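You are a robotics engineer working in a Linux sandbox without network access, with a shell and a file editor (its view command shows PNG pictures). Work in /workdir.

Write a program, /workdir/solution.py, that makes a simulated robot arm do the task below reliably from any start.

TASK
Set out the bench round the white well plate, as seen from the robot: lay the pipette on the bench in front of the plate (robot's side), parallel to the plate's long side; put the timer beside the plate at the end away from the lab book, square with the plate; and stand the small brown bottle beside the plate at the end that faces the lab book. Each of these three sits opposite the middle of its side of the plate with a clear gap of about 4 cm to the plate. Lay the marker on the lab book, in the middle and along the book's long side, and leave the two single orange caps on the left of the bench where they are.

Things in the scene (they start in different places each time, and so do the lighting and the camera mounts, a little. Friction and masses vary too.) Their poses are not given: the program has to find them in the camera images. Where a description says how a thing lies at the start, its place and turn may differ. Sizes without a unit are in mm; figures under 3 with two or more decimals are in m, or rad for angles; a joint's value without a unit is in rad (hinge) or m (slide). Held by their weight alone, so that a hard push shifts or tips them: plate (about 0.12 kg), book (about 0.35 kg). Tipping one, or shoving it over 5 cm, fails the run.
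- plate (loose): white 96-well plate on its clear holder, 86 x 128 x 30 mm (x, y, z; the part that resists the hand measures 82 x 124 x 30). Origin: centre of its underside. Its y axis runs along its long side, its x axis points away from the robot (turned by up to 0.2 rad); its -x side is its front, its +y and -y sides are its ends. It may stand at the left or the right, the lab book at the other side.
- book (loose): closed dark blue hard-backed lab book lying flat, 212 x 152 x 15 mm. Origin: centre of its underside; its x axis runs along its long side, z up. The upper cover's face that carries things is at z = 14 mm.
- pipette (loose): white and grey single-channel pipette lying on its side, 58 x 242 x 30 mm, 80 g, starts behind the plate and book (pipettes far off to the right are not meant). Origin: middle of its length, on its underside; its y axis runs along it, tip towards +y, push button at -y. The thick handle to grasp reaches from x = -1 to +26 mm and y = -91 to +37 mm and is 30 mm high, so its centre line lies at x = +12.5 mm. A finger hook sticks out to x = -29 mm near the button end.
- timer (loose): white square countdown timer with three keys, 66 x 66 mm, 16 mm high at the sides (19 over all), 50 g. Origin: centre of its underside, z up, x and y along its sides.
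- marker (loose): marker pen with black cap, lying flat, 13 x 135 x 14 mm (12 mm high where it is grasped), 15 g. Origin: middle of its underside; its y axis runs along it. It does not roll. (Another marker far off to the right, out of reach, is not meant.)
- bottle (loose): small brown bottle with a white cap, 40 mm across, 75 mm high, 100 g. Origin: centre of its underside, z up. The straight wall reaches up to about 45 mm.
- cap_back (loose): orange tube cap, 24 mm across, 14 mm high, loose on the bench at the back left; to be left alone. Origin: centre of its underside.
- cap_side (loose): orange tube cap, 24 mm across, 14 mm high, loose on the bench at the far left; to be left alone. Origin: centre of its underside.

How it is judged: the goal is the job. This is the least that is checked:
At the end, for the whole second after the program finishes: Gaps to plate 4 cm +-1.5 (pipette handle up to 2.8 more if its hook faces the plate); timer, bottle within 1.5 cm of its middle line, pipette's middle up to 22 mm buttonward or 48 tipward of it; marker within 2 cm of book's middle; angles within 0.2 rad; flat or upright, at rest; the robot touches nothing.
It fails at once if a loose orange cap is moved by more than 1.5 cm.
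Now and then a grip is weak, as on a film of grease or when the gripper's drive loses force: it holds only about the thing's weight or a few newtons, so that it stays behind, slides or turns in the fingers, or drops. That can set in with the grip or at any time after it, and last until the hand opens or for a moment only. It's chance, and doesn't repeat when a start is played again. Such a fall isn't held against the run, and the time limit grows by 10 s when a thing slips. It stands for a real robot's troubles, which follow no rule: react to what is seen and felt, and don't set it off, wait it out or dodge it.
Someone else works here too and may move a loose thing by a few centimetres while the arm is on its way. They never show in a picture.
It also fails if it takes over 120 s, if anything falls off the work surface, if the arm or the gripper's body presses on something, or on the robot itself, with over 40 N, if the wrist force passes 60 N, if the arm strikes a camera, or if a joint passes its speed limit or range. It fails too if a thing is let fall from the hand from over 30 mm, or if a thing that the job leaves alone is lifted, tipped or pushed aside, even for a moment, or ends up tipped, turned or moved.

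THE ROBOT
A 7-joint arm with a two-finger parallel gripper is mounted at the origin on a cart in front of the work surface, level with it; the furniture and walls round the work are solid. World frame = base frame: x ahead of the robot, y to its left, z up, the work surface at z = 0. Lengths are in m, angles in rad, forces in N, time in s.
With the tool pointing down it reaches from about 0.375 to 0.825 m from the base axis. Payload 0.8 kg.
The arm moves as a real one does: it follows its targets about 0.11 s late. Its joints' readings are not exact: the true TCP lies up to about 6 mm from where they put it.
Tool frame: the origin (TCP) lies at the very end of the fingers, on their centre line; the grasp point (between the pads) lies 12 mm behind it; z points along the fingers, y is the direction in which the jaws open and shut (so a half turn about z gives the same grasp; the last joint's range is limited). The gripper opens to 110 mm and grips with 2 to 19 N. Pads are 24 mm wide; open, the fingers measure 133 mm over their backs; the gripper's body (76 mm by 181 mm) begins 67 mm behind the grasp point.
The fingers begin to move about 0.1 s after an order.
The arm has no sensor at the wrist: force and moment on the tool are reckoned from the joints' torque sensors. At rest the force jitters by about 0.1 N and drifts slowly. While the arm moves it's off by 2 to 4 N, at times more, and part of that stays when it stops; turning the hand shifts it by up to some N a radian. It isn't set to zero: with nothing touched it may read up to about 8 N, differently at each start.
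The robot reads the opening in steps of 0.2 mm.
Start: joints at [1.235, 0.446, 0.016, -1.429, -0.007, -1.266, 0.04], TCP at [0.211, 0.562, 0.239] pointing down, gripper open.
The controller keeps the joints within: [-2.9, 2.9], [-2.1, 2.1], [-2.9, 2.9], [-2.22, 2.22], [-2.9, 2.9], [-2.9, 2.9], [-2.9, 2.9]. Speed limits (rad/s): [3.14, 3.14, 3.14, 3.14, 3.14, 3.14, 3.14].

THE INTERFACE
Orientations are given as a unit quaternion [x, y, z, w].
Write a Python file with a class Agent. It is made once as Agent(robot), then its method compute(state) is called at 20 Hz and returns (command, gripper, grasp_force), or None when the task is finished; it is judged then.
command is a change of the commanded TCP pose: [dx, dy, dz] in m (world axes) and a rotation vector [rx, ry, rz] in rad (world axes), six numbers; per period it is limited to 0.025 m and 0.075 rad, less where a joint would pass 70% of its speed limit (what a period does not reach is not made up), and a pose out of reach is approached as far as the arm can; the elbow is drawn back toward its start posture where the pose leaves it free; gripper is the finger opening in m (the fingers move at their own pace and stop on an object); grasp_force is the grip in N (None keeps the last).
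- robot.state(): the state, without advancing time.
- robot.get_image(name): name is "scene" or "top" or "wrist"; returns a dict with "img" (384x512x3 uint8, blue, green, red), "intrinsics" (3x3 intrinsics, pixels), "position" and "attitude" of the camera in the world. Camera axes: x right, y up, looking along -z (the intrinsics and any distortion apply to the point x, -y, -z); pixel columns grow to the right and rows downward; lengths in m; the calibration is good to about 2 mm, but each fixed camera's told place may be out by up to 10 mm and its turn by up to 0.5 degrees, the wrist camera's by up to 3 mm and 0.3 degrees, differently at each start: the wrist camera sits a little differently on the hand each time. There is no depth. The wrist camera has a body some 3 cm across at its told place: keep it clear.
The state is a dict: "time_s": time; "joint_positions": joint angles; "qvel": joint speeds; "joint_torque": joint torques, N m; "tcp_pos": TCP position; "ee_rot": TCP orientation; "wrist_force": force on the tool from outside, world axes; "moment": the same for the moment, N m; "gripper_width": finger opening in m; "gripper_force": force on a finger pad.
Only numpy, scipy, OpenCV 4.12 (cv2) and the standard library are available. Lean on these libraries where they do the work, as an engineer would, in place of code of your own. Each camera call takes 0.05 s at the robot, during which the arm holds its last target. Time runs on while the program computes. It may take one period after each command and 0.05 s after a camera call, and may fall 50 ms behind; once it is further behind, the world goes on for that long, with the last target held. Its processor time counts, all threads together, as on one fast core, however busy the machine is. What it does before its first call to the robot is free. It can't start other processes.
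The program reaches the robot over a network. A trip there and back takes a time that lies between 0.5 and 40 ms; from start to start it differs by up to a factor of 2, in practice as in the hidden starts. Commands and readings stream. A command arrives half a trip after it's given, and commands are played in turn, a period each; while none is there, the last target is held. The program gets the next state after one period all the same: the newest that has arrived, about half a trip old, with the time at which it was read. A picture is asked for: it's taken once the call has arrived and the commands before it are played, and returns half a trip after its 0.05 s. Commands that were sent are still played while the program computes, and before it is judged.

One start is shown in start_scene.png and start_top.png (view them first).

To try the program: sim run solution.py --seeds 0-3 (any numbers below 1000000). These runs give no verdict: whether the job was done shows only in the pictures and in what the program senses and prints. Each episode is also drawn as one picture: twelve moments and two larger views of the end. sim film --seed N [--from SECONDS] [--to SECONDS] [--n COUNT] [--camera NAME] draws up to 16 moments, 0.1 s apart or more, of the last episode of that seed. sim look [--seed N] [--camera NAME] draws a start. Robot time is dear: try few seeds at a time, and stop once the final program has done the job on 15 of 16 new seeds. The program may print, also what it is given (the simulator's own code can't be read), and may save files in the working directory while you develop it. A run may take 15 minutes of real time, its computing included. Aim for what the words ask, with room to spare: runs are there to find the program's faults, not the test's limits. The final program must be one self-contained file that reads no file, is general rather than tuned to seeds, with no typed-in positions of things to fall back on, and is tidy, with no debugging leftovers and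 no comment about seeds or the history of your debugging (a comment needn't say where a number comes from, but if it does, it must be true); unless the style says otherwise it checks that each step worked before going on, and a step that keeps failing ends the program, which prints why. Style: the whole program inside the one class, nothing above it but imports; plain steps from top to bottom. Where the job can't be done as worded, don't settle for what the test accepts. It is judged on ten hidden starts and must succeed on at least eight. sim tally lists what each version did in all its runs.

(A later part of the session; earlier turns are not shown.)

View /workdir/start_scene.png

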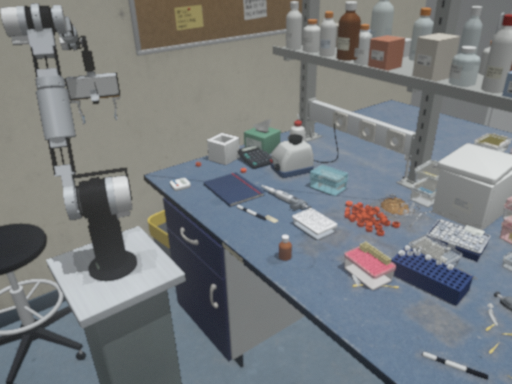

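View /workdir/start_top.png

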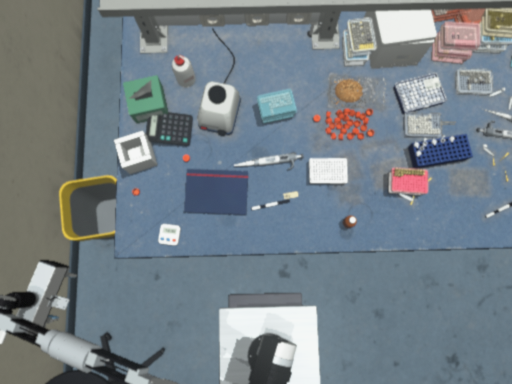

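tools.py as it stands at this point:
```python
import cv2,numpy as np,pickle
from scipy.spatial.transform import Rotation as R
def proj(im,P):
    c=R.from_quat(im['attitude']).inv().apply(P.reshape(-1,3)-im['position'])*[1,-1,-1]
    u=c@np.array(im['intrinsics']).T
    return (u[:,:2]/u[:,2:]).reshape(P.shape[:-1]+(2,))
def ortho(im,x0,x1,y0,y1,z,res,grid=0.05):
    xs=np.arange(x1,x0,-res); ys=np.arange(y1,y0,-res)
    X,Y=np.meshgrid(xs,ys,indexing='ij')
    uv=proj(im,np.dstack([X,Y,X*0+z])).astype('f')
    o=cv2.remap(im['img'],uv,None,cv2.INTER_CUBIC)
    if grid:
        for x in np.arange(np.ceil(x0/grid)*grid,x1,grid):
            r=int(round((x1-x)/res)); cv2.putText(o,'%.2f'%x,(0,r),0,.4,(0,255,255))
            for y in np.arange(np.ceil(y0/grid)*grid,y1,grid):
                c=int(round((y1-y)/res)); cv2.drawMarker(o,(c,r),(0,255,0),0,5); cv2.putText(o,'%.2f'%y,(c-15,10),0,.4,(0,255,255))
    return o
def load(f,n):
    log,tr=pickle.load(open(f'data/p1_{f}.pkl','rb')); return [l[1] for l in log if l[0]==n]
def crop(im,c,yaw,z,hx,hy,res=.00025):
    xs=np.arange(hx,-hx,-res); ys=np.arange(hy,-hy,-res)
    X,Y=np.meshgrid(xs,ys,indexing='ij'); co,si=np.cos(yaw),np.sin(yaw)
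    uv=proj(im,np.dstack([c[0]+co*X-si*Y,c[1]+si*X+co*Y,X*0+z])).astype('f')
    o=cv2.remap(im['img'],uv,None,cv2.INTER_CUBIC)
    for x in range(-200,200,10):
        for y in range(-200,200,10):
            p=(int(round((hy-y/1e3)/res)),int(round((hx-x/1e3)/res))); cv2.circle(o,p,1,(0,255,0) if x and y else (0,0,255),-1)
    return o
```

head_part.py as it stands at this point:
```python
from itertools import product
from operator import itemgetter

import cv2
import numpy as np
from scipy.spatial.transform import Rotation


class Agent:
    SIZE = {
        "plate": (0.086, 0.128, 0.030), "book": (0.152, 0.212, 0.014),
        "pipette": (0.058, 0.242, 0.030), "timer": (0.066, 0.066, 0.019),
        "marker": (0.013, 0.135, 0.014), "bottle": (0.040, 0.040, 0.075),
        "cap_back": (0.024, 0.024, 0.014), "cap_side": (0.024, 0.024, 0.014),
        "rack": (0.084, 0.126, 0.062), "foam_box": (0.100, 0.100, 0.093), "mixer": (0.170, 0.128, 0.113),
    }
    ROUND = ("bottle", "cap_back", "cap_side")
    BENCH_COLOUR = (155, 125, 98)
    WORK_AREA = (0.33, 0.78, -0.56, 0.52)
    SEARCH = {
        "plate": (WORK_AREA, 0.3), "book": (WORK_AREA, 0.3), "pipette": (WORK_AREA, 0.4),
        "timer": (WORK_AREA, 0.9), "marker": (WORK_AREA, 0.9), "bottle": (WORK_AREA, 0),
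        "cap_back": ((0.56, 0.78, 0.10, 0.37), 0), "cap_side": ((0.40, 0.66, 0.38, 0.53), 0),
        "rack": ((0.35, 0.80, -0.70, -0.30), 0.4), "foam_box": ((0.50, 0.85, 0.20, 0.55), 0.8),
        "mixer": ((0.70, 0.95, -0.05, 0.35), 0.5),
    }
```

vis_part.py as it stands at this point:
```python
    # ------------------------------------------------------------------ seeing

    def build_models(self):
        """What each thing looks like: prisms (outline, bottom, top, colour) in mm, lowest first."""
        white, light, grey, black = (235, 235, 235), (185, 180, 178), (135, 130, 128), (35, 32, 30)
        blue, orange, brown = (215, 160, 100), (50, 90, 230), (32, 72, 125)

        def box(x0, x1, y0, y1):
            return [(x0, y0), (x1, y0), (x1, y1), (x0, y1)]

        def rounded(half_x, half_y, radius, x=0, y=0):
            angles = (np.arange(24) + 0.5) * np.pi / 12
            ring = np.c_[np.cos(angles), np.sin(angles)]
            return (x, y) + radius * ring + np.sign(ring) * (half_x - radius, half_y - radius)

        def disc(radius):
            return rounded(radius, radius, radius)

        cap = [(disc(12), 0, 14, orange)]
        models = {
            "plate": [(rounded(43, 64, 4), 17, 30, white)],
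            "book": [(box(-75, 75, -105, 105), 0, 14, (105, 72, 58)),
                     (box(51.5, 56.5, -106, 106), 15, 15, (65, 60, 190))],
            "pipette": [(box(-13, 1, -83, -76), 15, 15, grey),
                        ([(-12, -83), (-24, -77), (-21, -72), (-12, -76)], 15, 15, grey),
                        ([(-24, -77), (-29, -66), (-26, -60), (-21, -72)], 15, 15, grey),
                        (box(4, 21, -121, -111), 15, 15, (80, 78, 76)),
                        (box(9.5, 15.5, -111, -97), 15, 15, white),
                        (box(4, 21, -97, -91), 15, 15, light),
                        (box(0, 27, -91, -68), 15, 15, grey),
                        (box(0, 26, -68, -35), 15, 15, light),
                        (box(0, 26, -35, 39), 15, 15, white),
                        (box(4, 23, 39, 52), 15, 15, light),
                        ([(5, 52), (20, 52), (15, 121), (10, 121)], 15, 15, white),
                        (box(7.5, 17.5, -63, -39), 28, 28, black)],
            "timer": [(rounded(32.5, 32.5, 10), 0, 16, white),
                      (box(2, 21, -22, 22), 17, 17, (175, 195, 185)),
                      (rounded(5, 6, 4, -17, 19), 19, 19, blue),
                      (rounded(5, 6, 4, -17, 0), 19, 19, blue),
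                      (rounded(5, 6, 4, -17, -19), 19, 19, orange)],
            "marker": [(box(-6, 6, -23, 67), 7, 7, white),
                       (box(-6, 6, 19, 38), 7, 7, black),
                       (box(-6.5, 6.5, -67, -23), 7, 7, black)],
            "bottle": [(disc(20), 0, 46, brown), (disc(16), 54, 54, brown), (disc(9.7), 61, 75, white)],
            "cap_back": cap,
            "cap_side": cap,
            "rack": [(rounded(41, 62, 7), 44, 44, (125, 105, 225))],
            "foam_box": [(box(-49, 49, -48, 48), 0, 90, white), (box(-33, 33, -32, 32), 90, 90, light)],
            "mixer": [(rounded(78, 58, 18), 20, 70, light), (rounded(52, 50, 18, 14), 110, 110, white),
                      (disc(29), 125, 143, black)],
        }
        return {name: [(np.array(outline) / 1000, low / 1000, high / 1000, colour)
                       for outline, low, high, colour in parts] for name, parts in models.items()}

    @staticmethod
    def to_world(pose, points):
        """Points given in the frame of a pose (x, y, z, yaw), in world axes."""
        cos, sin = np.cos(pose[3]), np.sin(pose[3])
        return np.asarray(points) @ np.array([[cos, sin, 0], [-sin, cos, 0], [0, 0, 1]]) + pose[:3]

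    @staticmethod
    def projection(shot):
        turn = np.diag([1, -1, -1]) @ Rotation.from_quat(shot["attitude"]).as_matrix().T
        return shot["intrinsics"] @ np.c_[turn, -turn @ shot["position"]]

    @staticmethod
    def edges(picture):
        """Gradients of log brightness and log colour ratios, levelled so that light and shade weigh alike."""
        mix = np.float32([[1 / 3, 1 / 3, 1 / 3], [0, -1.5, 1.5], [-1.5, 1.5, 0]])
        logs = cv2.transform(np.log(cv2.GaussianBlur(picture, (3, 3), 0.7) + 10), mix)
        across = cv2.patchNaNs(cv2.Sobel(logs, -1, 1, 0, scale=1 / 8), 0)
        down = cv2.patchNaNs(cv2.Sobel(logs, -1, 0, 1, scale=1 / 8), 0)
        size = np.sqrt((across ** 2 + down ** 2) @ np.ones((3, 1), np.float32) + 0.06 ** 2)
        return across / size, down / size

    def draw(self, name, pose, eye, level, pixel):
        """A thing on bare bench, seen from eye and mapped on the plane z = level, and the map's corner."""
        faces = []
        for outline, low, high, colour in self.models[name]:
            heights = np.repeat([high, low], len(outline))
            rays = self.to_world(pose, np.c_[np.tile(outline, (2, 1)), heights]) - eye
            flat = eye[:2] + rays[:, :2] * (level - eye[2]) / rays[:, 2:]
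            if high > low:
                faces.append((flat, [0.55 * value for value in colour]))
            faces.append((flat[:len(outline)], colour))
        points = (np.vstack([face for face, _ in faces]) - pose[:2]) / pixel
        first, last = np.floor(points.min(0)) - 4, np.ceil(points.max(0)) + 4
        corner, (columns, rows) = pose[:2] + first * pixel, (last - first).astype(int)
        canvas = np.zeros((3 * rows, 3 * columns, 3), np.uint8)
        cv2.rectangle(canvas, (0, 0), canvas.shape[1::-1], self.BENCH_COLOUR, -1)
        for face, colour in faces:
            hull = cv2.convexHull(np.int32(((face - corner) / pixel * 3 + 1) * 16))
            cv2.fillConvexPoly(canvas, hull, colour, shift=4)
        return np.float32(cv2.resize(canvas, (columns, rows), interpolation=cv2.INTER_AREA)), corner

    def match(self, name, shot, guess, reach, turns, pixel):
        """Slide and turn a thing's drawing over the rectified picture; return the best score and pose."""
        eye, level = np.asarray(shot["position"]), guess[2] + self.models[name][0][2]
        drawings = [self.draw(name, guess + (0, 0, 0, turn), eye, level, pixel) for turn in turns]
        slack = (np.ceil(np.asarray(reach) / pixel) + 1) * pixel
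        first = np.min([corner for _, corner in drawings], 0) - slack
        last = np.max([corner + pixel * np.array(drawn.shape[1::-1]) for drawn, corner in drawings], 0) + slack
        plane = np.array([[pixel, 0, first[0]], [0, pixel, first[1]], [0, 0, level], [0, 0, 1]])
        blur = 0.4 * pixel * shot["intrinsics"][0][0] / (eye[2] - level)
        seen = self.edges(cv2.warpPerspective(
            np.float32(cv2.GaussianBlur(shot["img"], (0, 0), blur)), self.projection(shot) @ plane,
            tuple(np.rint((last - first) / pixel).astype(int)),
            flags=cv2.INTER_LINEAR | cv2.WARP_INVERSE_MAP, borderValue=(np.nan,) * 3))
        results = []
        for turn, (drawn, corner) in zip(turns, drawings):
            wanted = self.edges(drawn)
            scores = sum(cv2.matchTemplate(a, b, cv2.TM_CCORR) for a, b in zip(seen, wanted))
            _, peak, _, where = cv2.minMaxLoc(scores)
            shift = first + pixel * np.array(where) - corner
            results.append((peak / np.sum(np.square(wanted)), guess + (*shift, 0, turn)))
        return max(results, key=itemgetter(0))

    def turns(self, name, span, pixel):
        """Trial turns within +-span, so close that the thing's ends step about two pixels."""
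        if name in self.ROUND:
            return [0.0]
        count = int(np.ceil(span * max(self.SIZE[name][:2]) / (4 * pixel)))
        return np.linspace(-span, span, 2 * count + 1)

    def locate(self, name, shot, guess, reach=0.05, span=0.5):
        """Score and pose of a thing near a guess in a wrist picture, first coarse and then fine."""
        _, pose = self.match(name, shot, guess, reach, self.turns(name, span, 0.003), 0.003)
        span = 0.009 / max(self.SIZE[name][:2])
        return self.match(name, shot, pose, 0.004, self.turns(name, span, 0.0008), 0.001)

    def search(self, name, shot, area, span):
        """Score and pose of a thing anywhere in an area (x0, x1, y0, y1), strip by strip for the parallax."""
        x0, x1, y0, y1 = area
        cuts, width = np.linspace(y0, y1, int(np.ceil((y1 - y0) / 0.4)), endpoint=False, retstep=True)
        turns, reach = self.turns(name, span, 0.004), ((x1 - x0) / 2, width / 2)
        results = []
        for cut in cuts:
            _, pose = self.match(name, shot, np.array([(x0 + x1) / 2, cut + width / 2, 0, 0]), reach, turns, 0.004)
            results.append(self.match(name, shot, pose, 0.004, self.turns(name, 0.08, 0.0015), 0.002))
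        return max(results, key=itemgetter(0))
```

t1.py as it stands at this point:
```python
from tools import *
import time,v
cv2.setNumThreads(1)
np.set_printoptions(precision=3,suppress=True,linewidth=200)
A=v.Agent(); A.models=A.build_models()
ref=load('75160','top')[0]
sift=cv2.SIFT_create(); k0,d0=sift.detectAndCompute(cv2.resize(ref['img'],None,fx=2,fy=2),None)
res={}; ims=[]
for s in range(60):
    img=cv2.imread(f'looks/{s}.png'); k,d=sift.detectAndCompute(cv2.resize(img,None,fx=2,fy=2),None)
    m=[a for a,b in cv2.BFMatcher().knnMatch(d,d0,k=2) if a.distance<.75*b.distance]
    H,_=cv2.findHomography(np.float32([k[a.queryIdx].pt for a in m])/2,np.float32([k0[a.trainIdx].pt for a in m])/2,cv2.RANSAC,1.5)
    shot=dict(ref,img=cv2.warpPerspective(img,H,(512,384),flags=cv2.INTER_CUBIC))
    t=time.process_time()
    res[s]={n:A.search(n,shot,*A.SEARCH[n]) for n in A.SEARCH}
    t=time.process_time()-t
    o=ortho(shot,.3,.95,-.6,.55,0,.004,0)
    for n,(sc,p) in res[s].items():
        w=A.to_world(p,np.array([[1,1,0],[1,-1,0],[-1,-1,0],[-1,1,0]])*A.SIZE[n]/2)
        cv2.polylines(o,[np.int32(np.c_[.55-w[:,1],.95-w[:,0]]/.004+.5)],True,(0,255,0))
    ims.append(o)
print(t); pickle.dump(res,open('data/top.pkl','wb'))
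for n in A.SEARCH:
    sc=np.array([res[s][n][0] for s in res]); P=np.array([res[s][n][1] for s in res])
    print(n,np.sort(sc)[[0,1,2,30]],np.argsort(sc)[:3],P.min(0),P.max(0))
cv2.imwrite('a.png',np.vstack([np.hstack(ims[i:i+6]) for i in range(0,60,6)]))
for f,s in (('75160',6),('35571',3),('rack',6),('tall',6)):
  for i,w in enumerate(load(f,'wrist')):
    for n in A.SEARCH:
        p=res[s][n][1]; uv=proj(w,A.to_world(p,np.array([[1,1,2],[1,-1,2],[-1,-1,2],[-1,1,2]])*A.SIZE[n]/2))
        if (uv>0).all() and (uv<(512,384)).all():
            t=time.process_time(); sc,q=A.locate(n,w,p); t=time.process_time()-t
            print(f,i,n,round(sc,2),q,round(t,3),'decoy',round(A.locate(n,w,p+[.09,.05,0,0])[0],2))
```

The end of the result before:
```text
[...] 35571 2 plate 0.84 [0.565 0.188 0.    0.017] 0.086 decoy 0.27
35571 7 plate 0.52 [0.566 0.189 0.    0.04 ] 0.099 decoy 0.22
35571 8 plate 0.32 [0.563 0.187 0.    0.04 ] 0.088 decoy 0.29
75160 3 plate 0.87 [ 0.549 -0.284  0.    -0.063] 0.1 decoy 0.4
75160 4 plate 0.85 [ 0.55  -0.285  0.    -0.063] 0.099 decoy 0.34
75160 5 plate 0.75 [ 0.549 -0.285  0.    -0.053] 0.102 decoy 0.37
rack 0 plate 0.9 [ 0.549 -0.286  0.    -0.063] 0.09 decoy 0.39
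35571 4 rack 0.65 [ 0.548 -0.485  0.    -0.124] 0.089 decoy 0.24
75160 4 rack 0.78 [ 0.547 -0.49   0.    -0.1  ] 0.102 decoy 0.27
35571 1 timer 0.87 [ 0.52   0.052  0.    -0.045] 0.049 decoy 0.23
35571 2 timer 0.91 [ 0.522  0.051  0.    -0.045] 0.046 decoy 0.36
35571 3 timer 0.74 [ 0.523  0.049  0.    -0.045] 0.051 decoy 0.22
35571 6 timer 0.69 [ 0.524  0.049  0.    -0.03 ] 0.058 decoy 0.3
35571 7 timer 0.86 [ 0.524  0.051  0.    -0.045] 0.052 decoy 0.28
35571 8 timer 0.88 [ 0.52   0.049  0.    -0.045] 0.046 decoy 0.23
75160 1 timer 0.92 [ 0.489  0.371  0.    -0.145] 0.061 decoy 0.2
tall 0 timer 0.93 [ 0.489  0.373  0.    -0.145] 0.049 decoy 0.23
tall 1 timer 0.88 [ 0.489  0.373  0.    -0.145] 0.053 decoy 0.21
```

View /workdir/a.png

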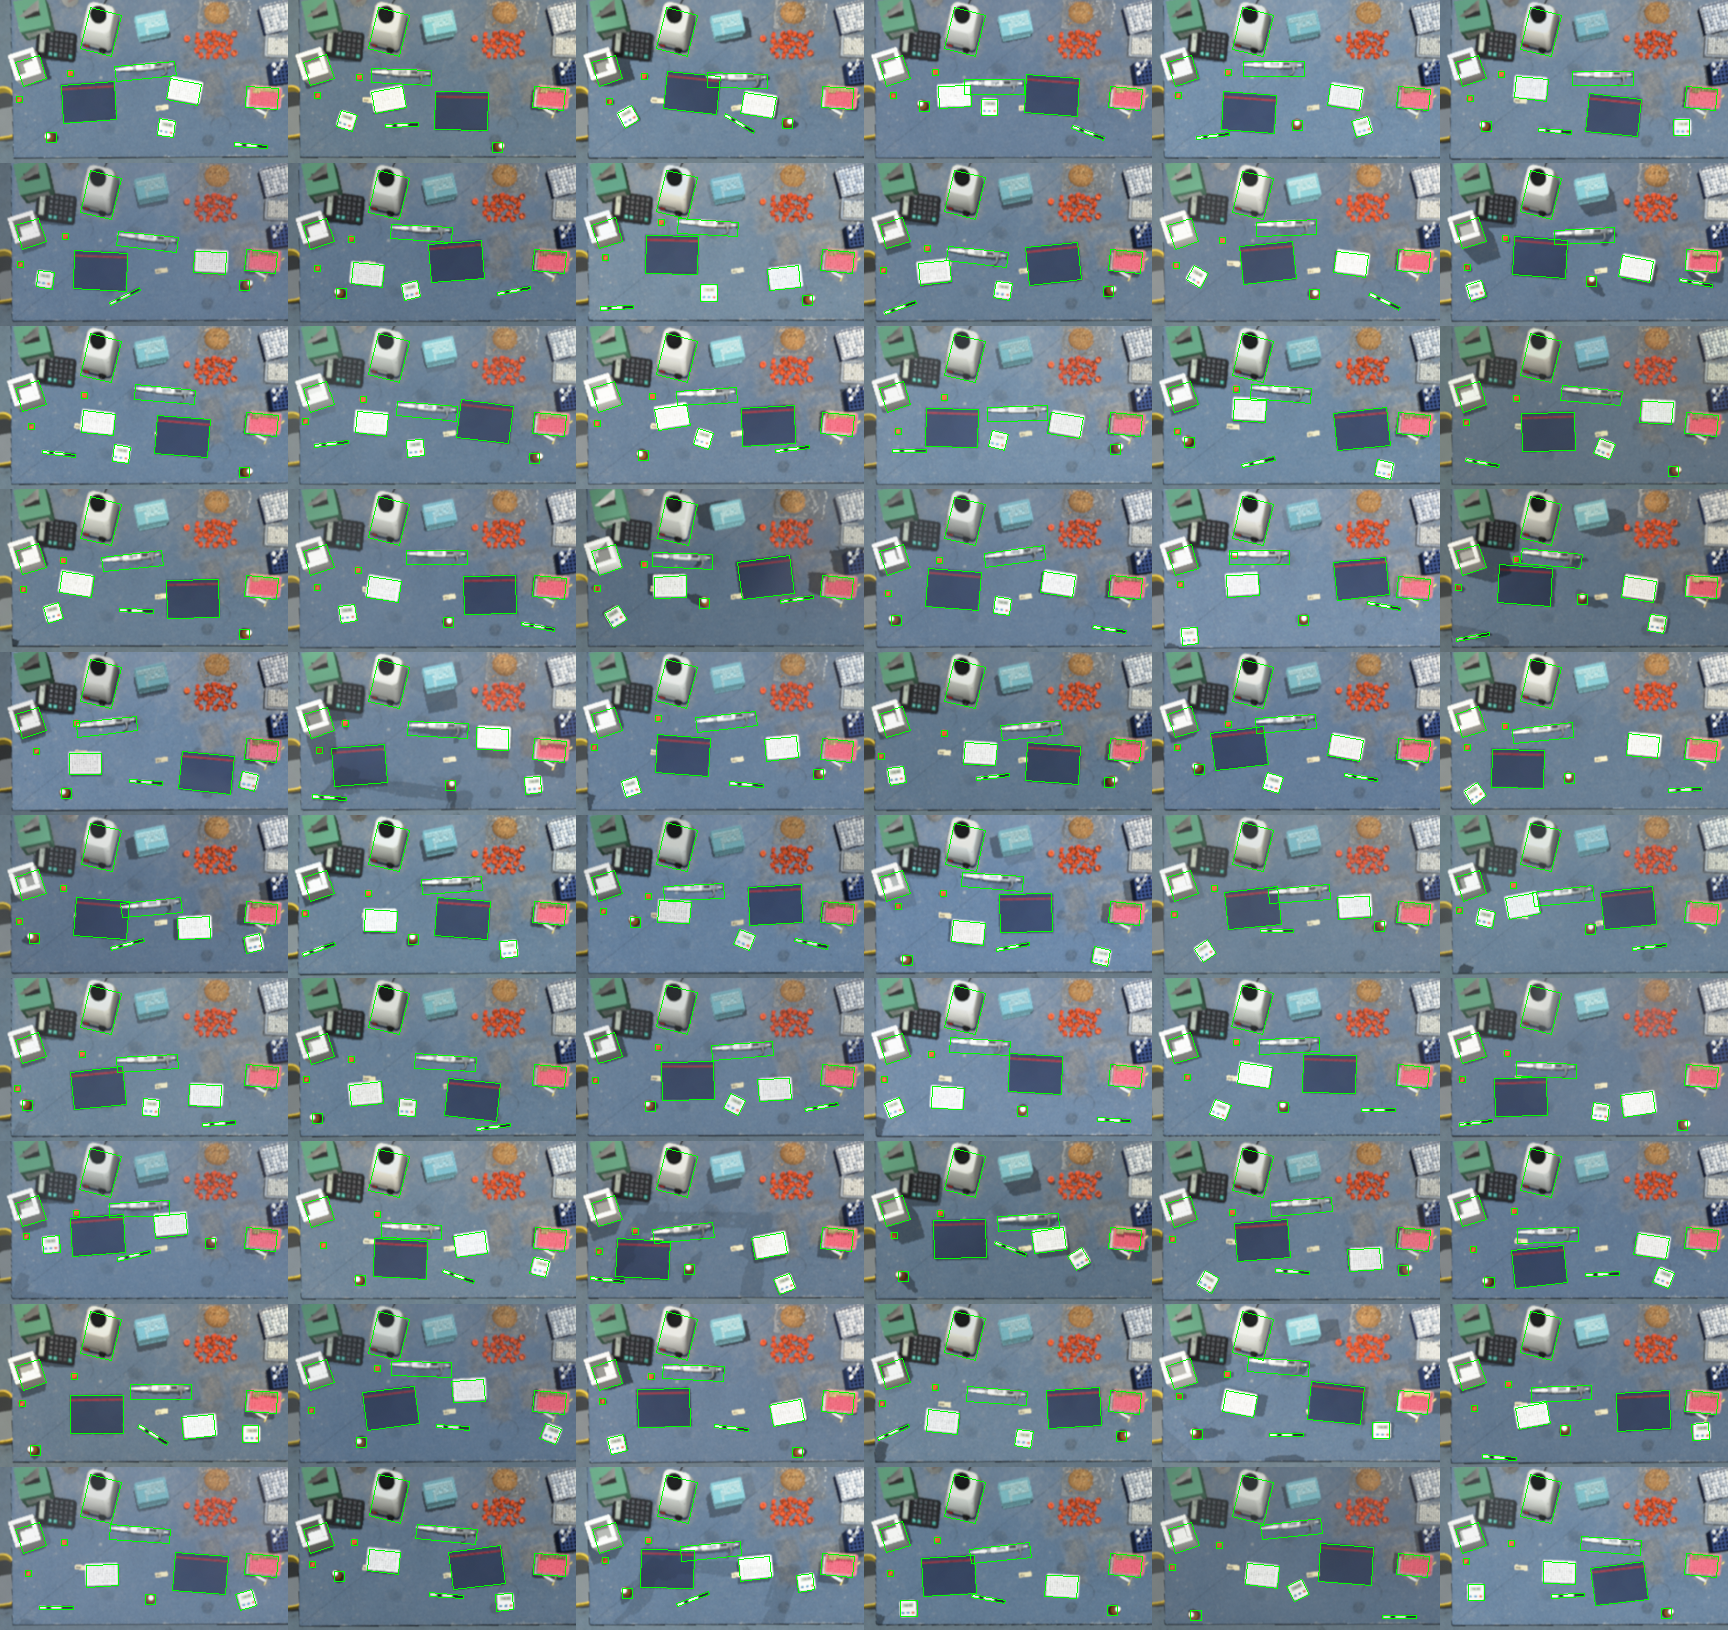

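```bash
cd /workdir; cat > head_part.py <<'E'
from itertools import product
from operator import itemgetter

import cv2
import numpy as np
from scipy.spatial.transform import Rotation


class Agent:
    """Sets out pipette, timer and bottle round the well plate and lays the marker on the lab book.

    A thing's pose is (x, y, z, yaw), with its long side along its y axis. The hand's pose is
    (x, y, z, yaw, lean), where lean tilts it about the line on which the jaws move.
    Steps are generators that yield one command per period; run() is the job from top to bottom.
    """

    SIZE = {
        "plate": (0.086, 0.128, 0.030), "book": (0.152, 0.212, 0.014),
        "pipette": (0.058, 0.242, 0.030), "timer": (0.066, 0.066, 0.017),
        "marker": (0.013, 0.135, 0.013), "bottle": (0.040, 0.040, 0.075),
        "cap_back": (0.024, 0.024, 0.014), "cap_side": (0.024, 0.024, 0.014),
        "rack": (0.084, 0.126, 0.062), "foam_box": (0.100, 0.100, 0.093), "mixer": (0.165, 0.128, 0.113),
    }
    # Things that one box describes badly, as several: (x0, x1, y0, y1, top).
    PARTS = {
        "pipette": [(-0.001, 0.027, -0.091, 0.040, 0.030), (0.004, 0.021, -0.121, 0.121, 0.023),
                    (-0.029, 0.0, -0.084, -0.060, 0.022)],
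        "mixer": [(-0.082, 0.082, -0.064, 0.064, 0.113), (-0.035, 0.035, -0.035, 0.035, 0.147)],
    }
    ROUND = ("bottle", "cap_back", "cap_side")
    TO_PLACE = ("marker", "pipette", "timer", "bottle")
    CLUTTER = ("cap_back", "cap_side", "rack", "foam_box", "mixer")
    # Turn after which a thing lies as well as before.
    SYMMETRY = {"plate": 2 * np.pi, "pipette": 2 * np.pi, "marker": np.pi, "timer": np.pi / 2, "bottle": np.pi / 6}
    # Width between the jaws, x of the grasp, its possible y (best first), height of the fingertips.
    GRASP = {
        "plate": (0.082, 0, [0, 0.03, -0.03], 0.010),
        "pipette": (0.027, 0.0125, [-0.025, -0.012, -0.038, 0.0, 0.015], 0.006),
        "marker": (0.013, 0, [0, 0.012, -0.012, 0.025, -0.025, 0.04, -0.04], 0.002),
        "timer": (0.066, 0, [0], 0.002),
        "bottle": (0.040, 0, [0], 0.020),
    }
    # Where the top picture is searched, as (x0, x1, y0, y1), and over which turns.
    WORK_AREA = (0.33, 0.78, -0.56, 0.52)
    SEARCH = {
        "plate": (WORK_AREA, 0.3), "book": (WORK_AREA, 0.3), "pipette": (WORK_AREA, 0.4),
        "timer": (WORK_AREA, 0.9), "marker": (WORK_AREA, 0.9), "bottle": (WORK_AREA, 0),
        "cap_back": ((0.56, 0.78, 0.10, 0.37), 0), "cap_side": ((0.40, 0.66, 0.38, 0.53), 0),
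        "rack": ((0.35, 0.80, -0.70, -0.30), 0.4), "foam_box": ((0.50, 0.85, 0.20, 0.55), 0.8),
        "mixer": ((0.70, 0.95, -0.05, 0.35), 0.5),
    }
    BENCH_COLOUR = (155, 125, 98)
    GOOD_MATCH = 0.55
    FAIR_MATCH = 0.42
    GAP = 0.04
    GIVE = 0.007            # how far a goal may yield to something that stands in its way
    TOLERANCE = 0.007
    MAX_PLATE_SLIDE = 0.042
    TRAVEL_HEIGHT = 0.16
    WIDE_OPEN = 0.11
    GRIP_FORCE = 18.0
    MAX_TRIES = 5

    def __init__(self, robot):
        cv2.setNumThreads(1)
        self.robot = robot
        self.models = self.build_models()
        self.state = robot.state()
        self.rotation = Rotation.from_quat(self.state["ee_rot"])
        self.hand = self.measured_hand()
        self.opening = self.WIDE_OPEN
        self.pose = {}
        self.top_only = {}      # poses from the top camera that the wrist camera has not yet confirmed
        self.top_errors = []
        self.plate_slid = 0.0
        self.steps = self.run()

    def compute(self, state):
        self.state = state
        try:
            return next(self.steps, None)
        except RuntimeError as reason:
            print(f"Stopped: {reason}.")
            return None

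    # ------------------------------------------------------------------ the job

    def run(self):
        self.survey()
        yield from self.inspect()
        tries = dict.fromkeys(self.GRASP, 0)
        while self.next_job():
            name, goal = self.next_job()
            tries[name] += 1
            if tries[name] > self.MAX_TRIES:
                raise RuntimeError(f"the {name} is not in its place after {self.MAX_TRIES} tries")

            # Look from above first: the thing or its neighbours may have been moved.
            grasp, _, _ = self.plan_grasp(name, goal)
            yield from self.hover(grasp[:2], grasp[3])
            yield from self.find(name)
            job = self.next_job(favourite=name)
            if job and job[0] == name:
                yield from self.transfer(*job)
                yield from self.hover(self.hand[:2], self.hand[3])
                yield from self.find(name)

            if not self.next_job():
                yield from self.inspect()

        missing = [name for name in self.TO_PLACE if name not in self.goals()]
        if missing:
            raise RuntimeError(f"there is no room beside the plate for the {' and '.join(missing)}")
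        print("Done: all four things are seen in their places.")

    def survey(self):
        """Find everything roughly in the top picture."""
        shot = self.robot.get_image("top")
        for name, (area, span) in self.SEARCH.items():
            score, pose = self.search(name, shot, area, span)
            if score > self.FAIR_MATCH:
                self.pose[name] = self.top_only[name] = pose
            elif name not in self.CLUTTER:
                raise RuntimeError(f"the {name} is not to be seen on the bench")

    def inspect(self):
        """Look at plate and book, and what lies round them, with the wrist camera."""
        for name in sorted(("plate", "book"), key=self.distance_from_hand):
            side = np.copysign(1, self.hand[3])
            yield from self.hover(self.pose[name][:2] + (-0.01, 0.03 * side), side * np.pi / 2, height=0.2)
            yield from self.find(name)

    def find(self, name):
        """Update all poses in view, and search ever wider if the named thing is not where expected."""
        shot = self.robot.get_image("wrist")
        if name in self.update_poses(shot, name) or self.look_around(name, shot):
            return
        print(f"The {name} is not where expected; looking for it with the top camera.")
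        yaw = self.hand[3]
        yield from self.hover((0.28, np.copysign(0.5, self.hand[1])), np.clip(yaw, -1.2, 1.2), height=0.2)
        score, pose = self.search(name, self.robot.get_image("top"), self.WORK_AREA, np.pi)
        if score > self.FAIR_MATCH:
            self.pose[name] = pose
            yield from self.hover(pose[:2], self.hand[3])
            if self.look_around(name, self.robot.get_image("wrist")):
                return
        raise RuntimeError(f"the {name} is lost or has fallen over")

    def transfer(self, name, goal):
        """One try at taking a thing to a goal. It ends with the hand empty, whatever happens."""
        grasp, release, opening = self.plan_grasp(name, goal)
        start, width, top = self.pose[name], self.GRASP[name][0], self.pose[name][2] + self.SIZE[name][2]

        # Stop just above it and make sure that it is still there.
        self.opening = opening
        above = np.r_[grasp[:2], self.hand[2], grasp[3:]]
        if np.any(np.abs(above - self.hand) > (0.012, 0.012, 1, 0.15, 0.05)):
            yield from self.move(above)
        yield from self.move(np.r_[grasp[:2], top + 0.018, grasp[3:]])
        yield from self.settle()
        score, seen = self.locate(name, self.robot.get_image("wrist"), start, span=0.15)
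        if score > self.FAIR_MATCH and np.linalg.norm(seen[:2] - start[:2]) > 0.008:
            print(f"The {name} has moved.")
            self.pose[name] = seen
            return

        # Reach down. For flat things, feel for the surface: the arm's own height reading is too rough.
        flat = self.GRASP[name][3] < 0.005
        if (yield from self.lower(grasp[2], overshoot=0.009 if flat else 0)):
            yield from self.move(self.hand + (0, 0, 0.002, 0, 0))
            if self.hand[2] > top - 0.003:
                print(f"The fingers met something on the way down to the {name}.")
                return

        yield from self.set_jaws(0.0)
        held_width = self.state["gripper_width"]
        if abs(held_width - width) > 0.007:
            print(f"The grasp on the {name} missed.")
            yield from self.set_jaws(opening)
            return
        grip_height = self.hand[2] - start[2]
        first_shot = self.robot.get_image("wrist")
        first_sight = self.locate(name, first_shot, start, reach=0.012, span=0.1)

        # Lift and carry it, leg by leg, for as long as it sits firmly. The plate is only slid.
        if name == "plate":
            route = [np.r_[release[:2], self.hand[2], release[3:]]]
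            self.plate_slid += np.linalg.norm(goal[:2] - start[:2])
        else:
            route = [point + (0, 0, self.hand[2] - grasp[2], 0, 0) for point in self.plan_route(name, grasp, release)]
        speed = {"plate": 0.05, "bottle": 0.22}.get(name, 0.32)
        level = goal[2]
        for point in route:
            yield from self.move(point, speed, until=lambda: self.state["gripper_width"] < held_width - 0.005)
            yield from self.wait(3)
            self.pose[name] = self.carried(start, grasp, self.hand) * (1, 1, 0, 1)
            if self.state["gripper_width"] < 0.004:
                print(f"The {name} has slipped out of the fingers.")
                yield from self.set_jaws(opening)
                return
            if point is not route[-1] and self.has_slipped(name, first_shot, first_sight):
                print(f"The {name} is slipping; setting it down to grasp it anew.")
                level = self.support(name, self.pose[name])
                break

        yield from self.lower(level + grip_height, overshoot=0.008)
        yield from self.set_jaws(opening)
        self.pose[name][2] = level

    def has_slipped(self, name, first_shot, first_sight):
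        """Whether the grip has lost force or the thing has shifted in the wrist camera's view."""
        first_score, first_pose = first_sight
        shot = dict(first_shot, img=self.robot.get_image("wrist")["img"])
        score, pose = self.locate(name, shot, first_pose, reach=0.012, span=0.1)
        return (self.state["gripper_force"] < 0.4 * self.GRIP_FORCE or score < 0.6 * first_score
                or np.linalg.norm(pose[:2] - first_pose[:2]) > 0.0035)

    # ------------------------------------------------------------------ deciding what goes where

    def next_job(self, favourite=None):
        """The thing to move next and where to, or None when nothing is left."""
        goals = self.goals()
        astray = [name for name in self.TO_PLACE if name in goals and not self.in_place(name, goals[name])]
        astray.sort(key=lambda name: (name != favourite, name == "bottle", self.distance_from_hand(name)))
        blockers = []
        for name in ["plate"] if "plate" in goals else astray:
            _, zone = self.room(name, goals[name])
            others = self.TO_PLACE if name == "plate" else astray
            in_the_way = [other for other in others if other != name and self.clearance(zone, [other]) < 0.005]
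            if not in_the_way:
                return name, goals[name]
            blockers += in_the_way
        if not blockers:
            return None
        name = min(blockers, key=self.TO_PLACE.index)
        return name, self.parking_spot(name, goals)

    def layout(self, plate):
        """The poses that the task asks for, for a given pose of the plate."""
        book = self.pose["book"]
        towards_book = np.sign(self.to_local(plate, book[:3])[1])
        front, end = self.SIZE["plate"][0] / 2 + self.GAP, self.SIZE["plate"][1] / 2 + self.GAP
        spots = {"pipette": (-front - 0.026, 0, 0),
                 "timer": (0, -towards_book * (end + self.SIZE["timer"][1] / 2), 0),
                 "bottle": (0, towards_book * (end + self.SIZE["bottle"][1] / 2), 0)}
        poses = {name: np.r_[self.to_world(plate, spot), plate[3]] for name, spot in spots.items()}
        return dict(poses, marker=book + (0, 0, self.SIZE["book"][2], 0))

    def fitted_layout(self, plate, give):
        """The layout without the things that find no room, even when shifted by up to give."""
        goals = self.layout(plate)
        shifts = sorted(set(product((0, -give, give), repeat=2)), key=np.linalg.norm)
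        for name in ("timer", "bottle", "pipette"):
            ideal = goals.pop(name)
            for shift in shifts:
                goal = np.r_[self.to_world(ideal, (*shift, 0)), ideal[3]]
                if self.room(name, goal)[0] > 0.005:
                    goals[name] = goal
                    break
        return goals

    def goals(self):
        """Goal poses. The plate has one too if room can be made in no other way than by sliding it."""
        plate = self.pose["plate"]
        as_it_stands = self.fitted_layout(plate, self.GIVE)
        if len(as_it_stands) == len(self.TO_PLACE):
            return as_it_stands
        lengths = np.arange(self.MAX_PLATE_SLIDE - self.plate_slid, 0.008, -0.01)[::-1]
        for give, length, angle in product((0, self.GIVE), lengths, np.arange(12) * np.pi / 6):
            slid = np.r_[self.to_world(plate, (length * np.cos(angle), length * np.sin(angle), 0)), plate[3]]
            goals = self.fitted_layout(slid, give)
            if len(goals) == len(self.TO_PLACE) and self.room("plate", slid)[0] > 0.005:
                return dict(goals, plate=slid)
        return as_it_stands

    def in_place(self, name, goal):
        ideal = self.layout(self.pose["plate"])[name]
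        allowed = self.TOLERANCE + np.minimum(np.abs(self.to_local(ideal, goal[:3])), 0.005)
        square = name in self.ROUND or abs(self.wrap(self.pose[name][3] - goal[3], self.SYMMETRY[name])) < 0.08
        return square and np.all(np.abs(self.to_local(ideal, self.pose[name][:3])) < allowed)

    def parking_spot(self, name, goals):
        """A free spot, clear of the other goals and as little out of the way as can be."""
        here = self.pose[name]
        there = goals.get(name, here)
        spots = [np.array([x, y, 0, here[3]]) for x in np.arange(0.40, 0.69, 0.02) for y in np.arange(-0.4, 0.41, 0.02)]
        spots.sort(key=lambda spot: np.linalg.norm(spot[:2] - here[:2]) + np.linalg.norm(spot[:2] - there[:2]))
        for spot in spots:
            outline = self.footprint(name, spot)
            if all(self.clearance(outline, set(poses) - {name}, poses) > 0.04 for poses in (self.pose, goals)):
                return spot
        raise RuntimeError(f"there is no free spot to put the {name} out of the way")

    # ------------------------------------------------------------------ planning grasps and routes

    def grasps(self, name, pose, leans=(0,)):
        """Hand poses that hold a thing, each with its distance from the best grasp point."""
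        _, x, ys, height = self.GRASP[name]
        step = min(self.SYMMETRY[name], np.pi)
        for y, turn, lean in product(ys, np.arange(0, 2 * np.pi - 0.01, step), leans):
            yaw = self.wrap(pose[3] + np.pi / 2 + turn)
            pads = self.to_world(pose, (x, y, height + 0.012 + 0.006 * abs(lean)))
            yield np.r_[pads + self.attitude(yaw, lean).apply((0, 0, 0.012)), yaw, lean], abs(y - ys[0])

    def plan_grasp(self, name, goal):
        """Hand poses for grasp and release, and the opening, that keep best clear of everything else."""
        start, others = self.pose[name], set(self.pose) - {name}
        turns = [self.wrap(goal[3] - start[3], self.SYMMETRY[name])]
        if name in self.ROUND:
            turns = [0, -np.pi / 4, np.pi / 4, -np.pi / 2, np.pi / 2]
        leans = (0, -0.3, 0.3, -0.6, 0.6) if name == "pipette" else (0,)
        plans = []
        for (grasp, off_centre), play in product(self.grasps(name, start, leans), (0.018, 0.010)):
            opening = self.GRASP[name][0] + play
            at_grasp = self.clearance(self.hand_points(grasp, opening), others)
            for turn in turns:
                release = self.carried(grasp, start, np.r_[goal[:3], start[3] + turn])
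                at_release = self.clearance(self.hand_points(release, opening), others)
                cost = (0.5 * abs(grasp[3] - self.hand[3]) + 0.5 * abs(turn) + 3 * abs(grasp[4])
                        + 60 * off_centre - 250 * play)
                for hand, clear in ((grasp, at_grasp), (release, at_release)):
                    cost += 200 * max(0, 0.012 - clear) + 1500 * max(0, 0.004 - clear)
                    cost += 300 * max(0, 0.38 - np.linalg.norm(hand[:2]))
                    cost += 100 * (abs(hand[3] - np.arctan2(hand[1], hand[0])) > 2.6)
                plans.append((cost, grasp, release, opening))
        return min(plans, key=itemgetter(0))[1:]

    def plan_route(self, name, grasp, release):
        """Way points for carrying a thing low, round what is in the way rather than over it."""
        others = set(self.pose) - {name}
        load = np.vstack([self.footprint(name, self.pose[name]), self.hand_points(grasp, self.GRASP[name][0])])
        load = self.to_local(grasp, load[load[:, 2] < grasp[2] + 0.1])
        corners = product(np.arange(0.38, 0.69, 0.05), np.linspace(grasp[1], release[1], 3))
        routes = []
        for corner in [[]] + [[corner] for corner in corners if np.hypot(*corner) > 0.39]:
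            path = np.array([grasp[:2], *corner, release[:2]])
            along = np.r_[0, np.cumsum(np.linalg.norm(np.diff(path, axis=0), axis=1) + 1e-6)]
            route = grasp + np.outer(along / along[-1], release - grasp)
            route[:, :2], route[:, 2] = path, grasp[2]
            stations = np.linspace(0, along[-1], int(along[-1] / 0.025) + 4)
            hands = np.transpose([np.interp(stations, along, column) for column in route.T])
            swept = np.vstack([self.to_world(hand, load) for hand in hands])
            beside, above = self.separations(swept, others, self.pose)
            lift = max(-above[beside < 0.008].min(initial=0), release[2] - grasp[2])
            route[:, 2] += lift + (0.022 if name == "pipette" else 0.014)
            routes.append((along[-1] + 0.15 * len(corner) + (30 if name == "bottle" else 5) * lift, list(route)))
            if not corner and routes[0][0] < along[-1] + 0.15:
                break
        return min(routes, key=itemgetter(0))[1]

    def room(self, name, goal):
        """Clearance of a thing and the hand at a goal from what must stay put, and the space they take."""
        fixed = [other for other in self.pose if other in self.CLUTTER or (other == "book" and name != "marker")]
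        width, x, ys, height = self.GRASP[name]
        options = []
        for turn in (np.pi / 2, 0) if name in ("timer", "bottle") else (np.pi / 2,):
            hand = np.r_[self.to_world(goal, (x, ys[0], height)), goal[3] + turn, 0]
            zone = np.vstack([self.footprint(name, goal), self.hand_points(hand, width + 0.01)])
            options.append((min(self.clearance(zone, fixed), 0.012), zone))
        return max(options, key=itemgetter(0))

    # ------------------------------------------------------------------ geometry

    @staticmethod
    def wrap(angle, period=2 * np.pi):
        return (angle + period / 2) % period - period / 2

    @staticmethod
    def attitude(yaw, lean):
        return Rotation.from_euler("ZYX", (yaw, lean, np.pi))

    @staticmethod
    def to_world(pose, points):
        cos, sin = np.cos(pose[3]), np.sin(pose[3])
        return np.asarray(points) @ np.array([[cos, sin, 0], [-sin, cos, 0], [0, 0, 1]]) + pose[:3]

    def to_local(self, pose, points):
        return self.to_world(np.array([0, 0, 0, -pose[3]]), points - pose[:3])

    def carried(self, rider, before, after):
        """Where a pose ends up when it is fixed to another that goes from before to after."""
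        position = self.to_world(after, self.to_local(before, rider[:3]))
        return np.r_[position, rider[3] + after[3] - before[3], rider[4:]]

    def distance_from_hand(self, name):
        return np.linalg.norm(self.pose[name][:2] - self.hand[:2])

    @staticmethod
    @cache
    def lattice(*spans, spacing=0.012):
        """Points that fill a box, given by its three (from, to) spans."""
        axes = [np.linspace(a, b, int(np.ceil(abs(b - a) / spacing)) + 1) for a, b in spans]
        return np.array(list(product(*axes)))

    def parts(self, name):
        x, y, top = self.SIZE[name]
        return self.PARTS.get(name, [(-x / 2, x / 2, -y / 2, y / 2, top)])

    def footprint(self, name, pose):
        points = np.vstack([self.lattice((x0, x1), (y0, y1), (0, 0)) for x0, x1, y0, y1, _ in self.parts(name)])
        if name in self.ROUND:
            radius = self.SIZE[name][0] / 2
            points = points * radius / np.maximum(np.linalg.norm(points, axis=1, keepdims=True), radius)
        return self.to_world(pose, points)

    def hand_parts(self, opening):
        """Points on the two fingers and on the underside of the gripper's body, in the tool frame."""
        finger = np.vstack([self.lattice((-0.012, 0.012), (0, 0.008), (0, 0)),
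                            self.lattice((-0.013, 0.013), (0, 0.012), (-0.079, -0.022), spacing=0.03)])
        finger = finger + (0, opening / 2, 0)
        underside = self.lattice((-0.038, 0.038), (-0.091, 0.091), (-0.079, -0.079), spacing=0.02)
        return finger, finger * (1, -1, 1), underside

    def hand_points(self, hand, opening):
        """Points on fingers, body and wrist camera, in world axes."""
        *fingers, underside = self.hand_parts(opening)
        camera = self.lattice((0.06, 0.10), (-0.005, 0.035), (-0.17, -0.13), spacing=0.05)
        points = np.vstack([*fingers, underside, underside - (0, 0, 0.03), camera])
        return self.attitude(*hand[3:]).apply(points) + hand[:3]

    def separations(self, points, names, poses):
        """How far each point lies beside, and how far above, each box of the named things."""
        beside, above = [], []
        for name in names:
            x, y, z = self.to_local(poses[name], points).T
            for x0, x1, y0, y1, top in self.parts(name):
                beside.append(np.hypot(x, y) - x1 if name in self.ROUND
                              else np.maximum(np.maximum(x0 - x, x - x1), np.maximum(y0 - y, y - y1)))
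                above.append(z - top)
        return np.array(beside), np.array(above)

    def clearance(self, points, names, poses=None):
        return np.maximum(*self.separations(points, names, poses or self.pose)).min(initial=1.0)

    def support(self, name, pose):
        """Height of what lies under a thing's middle: plate, book or bench."""
        middle = np.array([[*pose[:2], 0]])
        return max([self.SIZE[other][2] for other in ("plate", "book")
                    if name in self.TO_PLACE and self.clearance(middle, [other]) < 0], default=0.0)

    # ------------------------------------------------------------------ moving

    def measured_hand(self):
        yaw, lean, _ = Rotation.from_quat(self.state["ee_rot"]).as_euler("ZYX")
        x, y, z = self.state["tcp_pos"]
        bearing = np.arctan2(y, x)
        return np.array([x, y, z, bearing + self.wrap(yaw - bearing), lean])

    def command(self, hand):
        """The order that takes the commanded pose to a new hand pose."""
        rotation = self.attitude(*hand[3:])
        step = np.r_[hand[:3] - self.hand[:3], (rotation * self.rotation.inv()).as_rotvec()]
        self.hand, self.rotation = hand, rotation
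        return step, self.opening, self.GRIP_FORCE

    def wait(self, periods):
        for _ in range(periods):
            yield self.command(self.hand)

    def move(self, target, speed=0.45, until=lambda: False):
        """Go straight to a hand pose, starting and stopping smoothly."""
        start = self.hand
        length, angle = np.linalg.norm(target[:3] - start[:3]), np.linalg.norm(target[3:] - start[3:])
        duration = max(np.pi / 2 * length / speed, np.pi / 2 * angle / 1.35, 2.0 * np.sqrt(length))
        for phase in np.linspace(0, np.pi, int(duration * 20) + 2)[1:]:
            if until():
                return
            yield self.command(start + (target - start) * (1 - np.cos(phase)) / 2)

    def settle(self):
        """Wait until the arm is at rest on its target, making up any motion the controller left out."""
        target = self.hand
        for _ in range(3):
            yield from self.wait(3)
            for _ in range(10):
                if np.abs(self.state["qvel"]).max() < 0.03:
                    break
                yield from self.wait(1)
            error = np.abs(self.measured_hand() - target)
            if error[:3].max() < 0.004 and error[3:].max() < 0.02:
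                return
            self.hand, self.rotation = self.measured_hand(), Rotation.from_quat(self.state["ee_rot"])
            yield from self.move(target, speed=0.2)
        raise RuntimeError(f"the arm cannot reach {np.round(target[:3], 3)}")

    def hover(self, spot, yaw, height=TRAVEL_HEIGHT):
        """Rise clear of everything, then come to rest above a spot with the hand upright and open."""
        if self.hand[2] < self.TRAVEL_HEIGHT - 0.005:
            yield from self.move(np.r_[self.hand[:2], self.TRAVEL_HEIGHT, self.hand[3:]])
        self.opening = self.WIDE_OPEN
        yield from self.move(np.r_[spot, height, yaw, 0])
        yield from self.settle()

    def lower(self, height, overshoot):
        """Go down, slowly near the given height, and tell whether the hand met resistance."""
        floor, forces = height - overshoot, [self.state["wrist_force"][2]] * 3
        at_floor = 0
        while at_floor < 3:
            before = self.state
            step = np.clip(0.3 * (self.hand[2] - height - 0.004), 0.001, 0.004)
            yield self.command(np.r_[self.hand[:2], max(self.hand[2] - step, floor), self.hand[3:]])
            at_floor += self.hand[2] <= floor
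            forces.append(self.state["wrist_force"][2])
            push = forces[-1] - np.median(forces[-11:-3])
            sunk = before["tcp_pos"][2] - self.state["tcp_pos"][2]
            stalled = len(forces) > 8 and sunk < 0.01 * (self.state["time_s"] - before["time_s"])
            if push > 10 or (push > 3.5 and stalled):
                yield self.command(np.r_[self.hand[:2], self.state["tcp_pos"][2], self.hand[3:]])
                return True
        return False

    def set_jaws(self, opening):
        """Open or close the jaws and wait until they stand still."""
        self.opening = opening
        yield from self.wait(4)
        for _ in range(20):
            before = self.state["gripper_width"]
            yield from self.wait(2)
            if abs(self.state["gripper_width"] - before) < 0.0005:
                return

E
python3 - <<'E'
import re
h=open('head_part.py').read().replace("from itertools","from functools import cache\nfrom itertools",1)
v=open('vis_part.py').read()
i=v.index("    @staticmethod\n    def to_world"); j=v.index("    @staticmethod\n    def projection"); v=v[:i]+v[j:]
v=v.replace("reach=0.05, span=0.5","reach=0.06, span=0.3")
v=v.replace('''    def build_models(self):''','''    def update_poses(self, shot, wanted):
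        """Measure the wanted thing and all others in plain view; return the names of those found."""
        found = []
        for name, guess in list(self.pose.items()):
            known = name in self.CLUTTER and name not in self.ROUND and name not in self.top_only
            if name != wanted and (known or not self.in_view(name, shot)):
                continue
            score, pose = self.locate_resting(name, shot, guess)
            if score > self.GOOD_MATCH:
                self.pose[name] = pose
                found.append(name)
                if name in self.top_only:
                    self.top_errors.append((pose - self.top_only.pop(name)) * (1, 1, 0, 0))
        if self.top_errors:
            for name, pose in self.top_only.items():
                self.pose[name] = pose + np.median(self.top_errors, axis=0)
        return found

    def look_around(self, name, shot):
        """Search a wrist picture widely, at any turn, for a thing that has gone astray."""
        _, guess = self.match(name, shot, self.pose[name], 0.14, self.turns(name, np.pi, 0.004), 0.004)
        score, pose = self.locate_resting(name, shot, guess)
        if score > self.FAIR_MATCH:
            self.pose[name] = pose
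            self.top_only.pop(name, None)
        return score > self.FAIR_MATCH

    def locate_resting(self, name, shot, guess):
        """Like locate, but at the height of whatever the thing turns out to lie on."""
        score, pose = self.locate(name, shot, guess)
        level = self.support(name, pose)
        if abs(level - pose[2]) > 0.002:
            return self.locate(name, shot, np.r_[pose[:2], level, pose[3]], reach=0.025, span=0.1)
        return score, pose

    def in_view(self, name, shot):
        """Whether nearly all of a thing should show in a wrist picture, not hidden by the hand."""
        free = np.ones(shot["img"].shape[:2], np.uint8)
        for part in self.hand_parts(self.state["gripper_width"]):
            outline = cv2.convexHull(self.pixels(shot, self.rotation.apply(part) + self.hand[:3]))
            cv2.fillConvexPoly(free, outline, 0)
        free = np.pad(free, 1)
        top = self.footprint(name, self.pose[name]) + (0, 0, self.SIZE[name][2])
        columns, rows = np.clip(self.pixels(shot, top) + 1, 0, np.array(free.shape[::-1]) - 1).T
        return free[rows, columns].mean() > 0.9

    def pixels(self, shot, points):
        return np.int32(cv2.perspectiveTransform(points[None], self.projection(shot))[0])

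    def build_models(self):''')
open('solution.py','w').write(h+v)
E
cat > t2.py <<'E'
from tools import *
import time,solution
np.set_printoptions(precision=3,suppress=True,linewidth=200)
class Rb:
    def state(s): return dict(tcp_pos=np.array([.211,.56,.24]),ee_rot=[.8222,.5692,0,0],gripper_width=.11)
res=pickle.load(open('data/top.pkl','rb'))
for s in res:
    A=solution.Agent(Rb()); A.pose={n:p-[.003,0,0,0] for n,(sc,p) in res[s].items()}; o=[]; t=time.process_time()
    for k in range(8):
        j=A.next_job()
        if not j: break
        n,g=j; gr,rl,op=A.plan_grasp(n,g); oth=set(A.pose)-{n}
        c=[A.clearance(A.hand_points(h,op),oth)*1e3 for h in (gr,rl)]
        rt=A.plan_route(n,gr,rl)
        x=n[:3]
        if n=='plate': x+='!SLIDE%s'%(g-A.pose[n])[:2]
        else:
            d=np.linalg.norm((g-A.layout(A.pose['plate'])[n])[:2])
            x+='(park)' if d>.02 else '(give)' if d>.001 else ''
        if min(c)<6: x+=' CLR%.0f/%.0f'%tuple(c)
        if gr[4]: x+=' lean%.1f'%gr[4]
        r=min(np.hypot(*gr[:2]),np.hypot(*rl[:2]))
        if r<.39: x+=' R%.3f'%r
        x+=' h%.0f'%((rt[0][2]-gr[2])*1e3)+('v' if len(rt)>2 else '')
        o.append(x); A.pose[n]=g; A.hand=rl
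    print(s,'%.1fs'%(time.process_time()-t),' | '.join(o),[n for n in A.TO_PLACE if n not in A.goals()])
E
python3 t2.py
```

```text
0 0.2s tim h44 | mar CLR59/2 h28 | pip h52 | bot h28v []
1 0.1s tim h14 | mar CLR36/2 h28 | pip lean-0.3 h52 | bot h28v []
2 0.2s mar CLR10/2 h28 | pip h52v | bot h44 | tim h44v []
3 0.2s pip h52 | mar CLR29/2 h28 | tim(park) h37 | bot h44 | tim h44 []
4 0.2s mar CLR21/2 h28 | tim h44 | pip h52 | bot h14 []
5 0.2s pla!SLIDE[-0.022  0.002] h14 | mar CLR51/2 h28 | pip h52 | tim CLR19/5 h44 | bot h44 []
6 0.2s pla!SLIDE[0.022 0.036] h14 | pip h52 | mar CLR7/2 h28 | tim CLR45/6 h76 | bot h44 []
7 0.2s tim CLR51/6 h44 | mar CLR42/2 h28 | bot h14v | pip h97 []
8 0.2s pla!SLIDE[0.013 0.029] h14 | tim CLR32/6 h76 | mar CLR75/2 h28 | bot h14v | pip h97 []
9 0.2s mar CLR56/2 h31 | tim h44 | pip h52 | bot h14v []
10 0.2s tim h44 | mar CLR39/2 h28 | pip h52 | bot h37 []
11 0.2s tim h44v | mar CLR16/2 h44 | pip h52v | bot h14 []
12 0.2s mar CLR51/2 h31 | tim h44 | pip h52 | bot h28v []
13 0.3s pla!SLIDE[-0.018  0.013] h14 | mar CLR48/2 h44 | pip h52 | tim CLR22/5 h44 | bot h14v []
14 0.2s tim h44 | pip h52 | mar CLR11/2 h28 | bot h44 []
15 0.2s mar CLR47/2 h28 | tim(give) h44 | pip h52 | bot h44 []
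16 0.2s mar CLR63/2 h28 | tim h44 | pip h52 | bot h44 []
17 1.2s mar CLR67/2 h28 | pip h52 | bot h37v ['timer']
18 0.4s tim(park) h44 | pla!SLIDE[-0.041  0.007] h14 | tim h44 | pip h52 | mar CLR77/2 h28 | bot h14v []
19 0.1s tim h26 | pip h52 | mar CLR24/2 h28 | bot h14 []
20 0.1s tim h14 | mar CLR18/2 h28 | bot h14 | pip CLR-0/5 lean0.6 h97 []
21 0.2s tim h44 | mar CLR39/2 h28 | pip h52 | bot h28v []
22 0.2s tim h14 | pip lean-0.6 h52 | mar CLR13/2 h28 | bot h14 []
23 0.2s mar CLR68/2 h28 | tim h14 | pip lean-0.3 h52v | bot h14 []
24 0.2s mar CLR90/2 h28 | tim h44 | bot h14v | pip CLR5/-2 lean-0.6 h97 []
25 0.2s pla!SLIDE[0.006 0.01 ] h14 | pip h52 | tim h76 | mar CLR19/2 h28 | bot h14v []
26 0.2s pla!SLIDE[0.009 0.02 ] h14 | mar CLR51/2 h28 | pip h52 | tim h76 | bot h44 []
27 0.2s tim h14 | mar CLR15/2 h28 | pip h52 | bot h28v []
28 0.2s tim h44 | mar CLR34/2 h28 | pip h52 | bot h28 []
29 0.2s tim(give) h89 | mar CLR26/2 h28v | pip lean0.6 h52 | bot h14 []
30 0.2s mar CLR10/2 h28 | pip h52 | tim h14v | bot h28 []
31 0.2s mar CLR67/2 h44v | tim h44v | bot h14 | pip h97 []
32 0.2s pip h52 | mar CLR19/2 h28 | bot h44 | tim h44v []
33 0.2s pla!SLIDE[0.002 0.022] h14 | mar CLR27/2 h28 | pip h52 | tim h44 | bot h44 []
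34 0.2s tim(give) CLR67/6 h44 | mar CLR10/2 h28 | bot h14v | pip h97 []
35 0.1s tim h14 | pip h52 | mar CLR60/2 h28 | bot h14 []
36 0.2s tim h44 | mar CLR38/2 h44 | pip h52 | bot h28 []
37 0.2s tim h44 | pip h52 | mar CLR10/2 h28 | bot h44 []
38 0.2s tim h44 | mar CLR19/2 h44 | pip h52 | bot h28 []
39 0.1s tim h14 | pip lean-0.3 h52 | mar CLR43/2 h28 | bot h14 []
40 0.1s tim h14 | mar CLR31/2 h28 | bot h14 | pip h97 []
41 0.2s mar CLR61/2 h28 | pip h52 | tim h44 | bot h44 []
42 0.2s tim h44 | mar CLR14/2 h28 | pip h52 | bot h44 []
43 0.2s mar CLR47/2 h28 | pip h52 | tim h14v | bot h28v []
44 0.2s mar CLR17/2 h28 | tim h44 | pip h52 | bot h14 []
45 0.2s mar CLR51/2 h28 | tim h14 | pip h52 | bot h28 []
46 0.2s mar CLR30/2 h28 | pip h52 | bot h44 | tim(give) h89 []
47 0.2s pla!SLIDE[-0.022  0.004] h14 | tim h76 | mar CLR74/2 h28 | pip h52 | bot h28v []
48 0.2s mar CLR51/2 h28 | pip h52 | tim h14 | bot h14v []
49 0.2s mar CLR51/2 h28 | pip h52 | tim h37v | bot h28v []
50 0.3s pla!SLIDE[-0.008  0.041] h14 | mar CLR59/2 h28 | pip h97 | tim h76 | bot h44 []
51 0.2s mar CLR62/2 h44 | tim h44 | pip h52 | bot h14v []
52 0.2s mar CLR67/2 h28 | tim h44 | pip h135 | bot h44 []
53 0.2s mar CLR51/2 h28v | tim h44v | bot h14 | pip h97 []
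54 0.2s mar CLR76/2 h44 | tim h44v | pip h52 | bot h14 []
55 0.2s mar CLR11/2 h28 | tim CLR24/6 h44 | pip h52 | bot h44 []
56 0.1s mar CLR13/2 h28 | pip h52 | tim h14 | bot h28 []
57 0.2s tim h44 | pip h52 | mar CLR36/2 h28 | bot h44 []
58 0.2s tim h44 | pip h52 | mar CLR72/2 h28 | bot h44 []
59 0.2s pla!SLIDE[0.001 0.022] h14 | mar CLR17/2 h28 | pip h52 | tim h14 | bot h28v []
```

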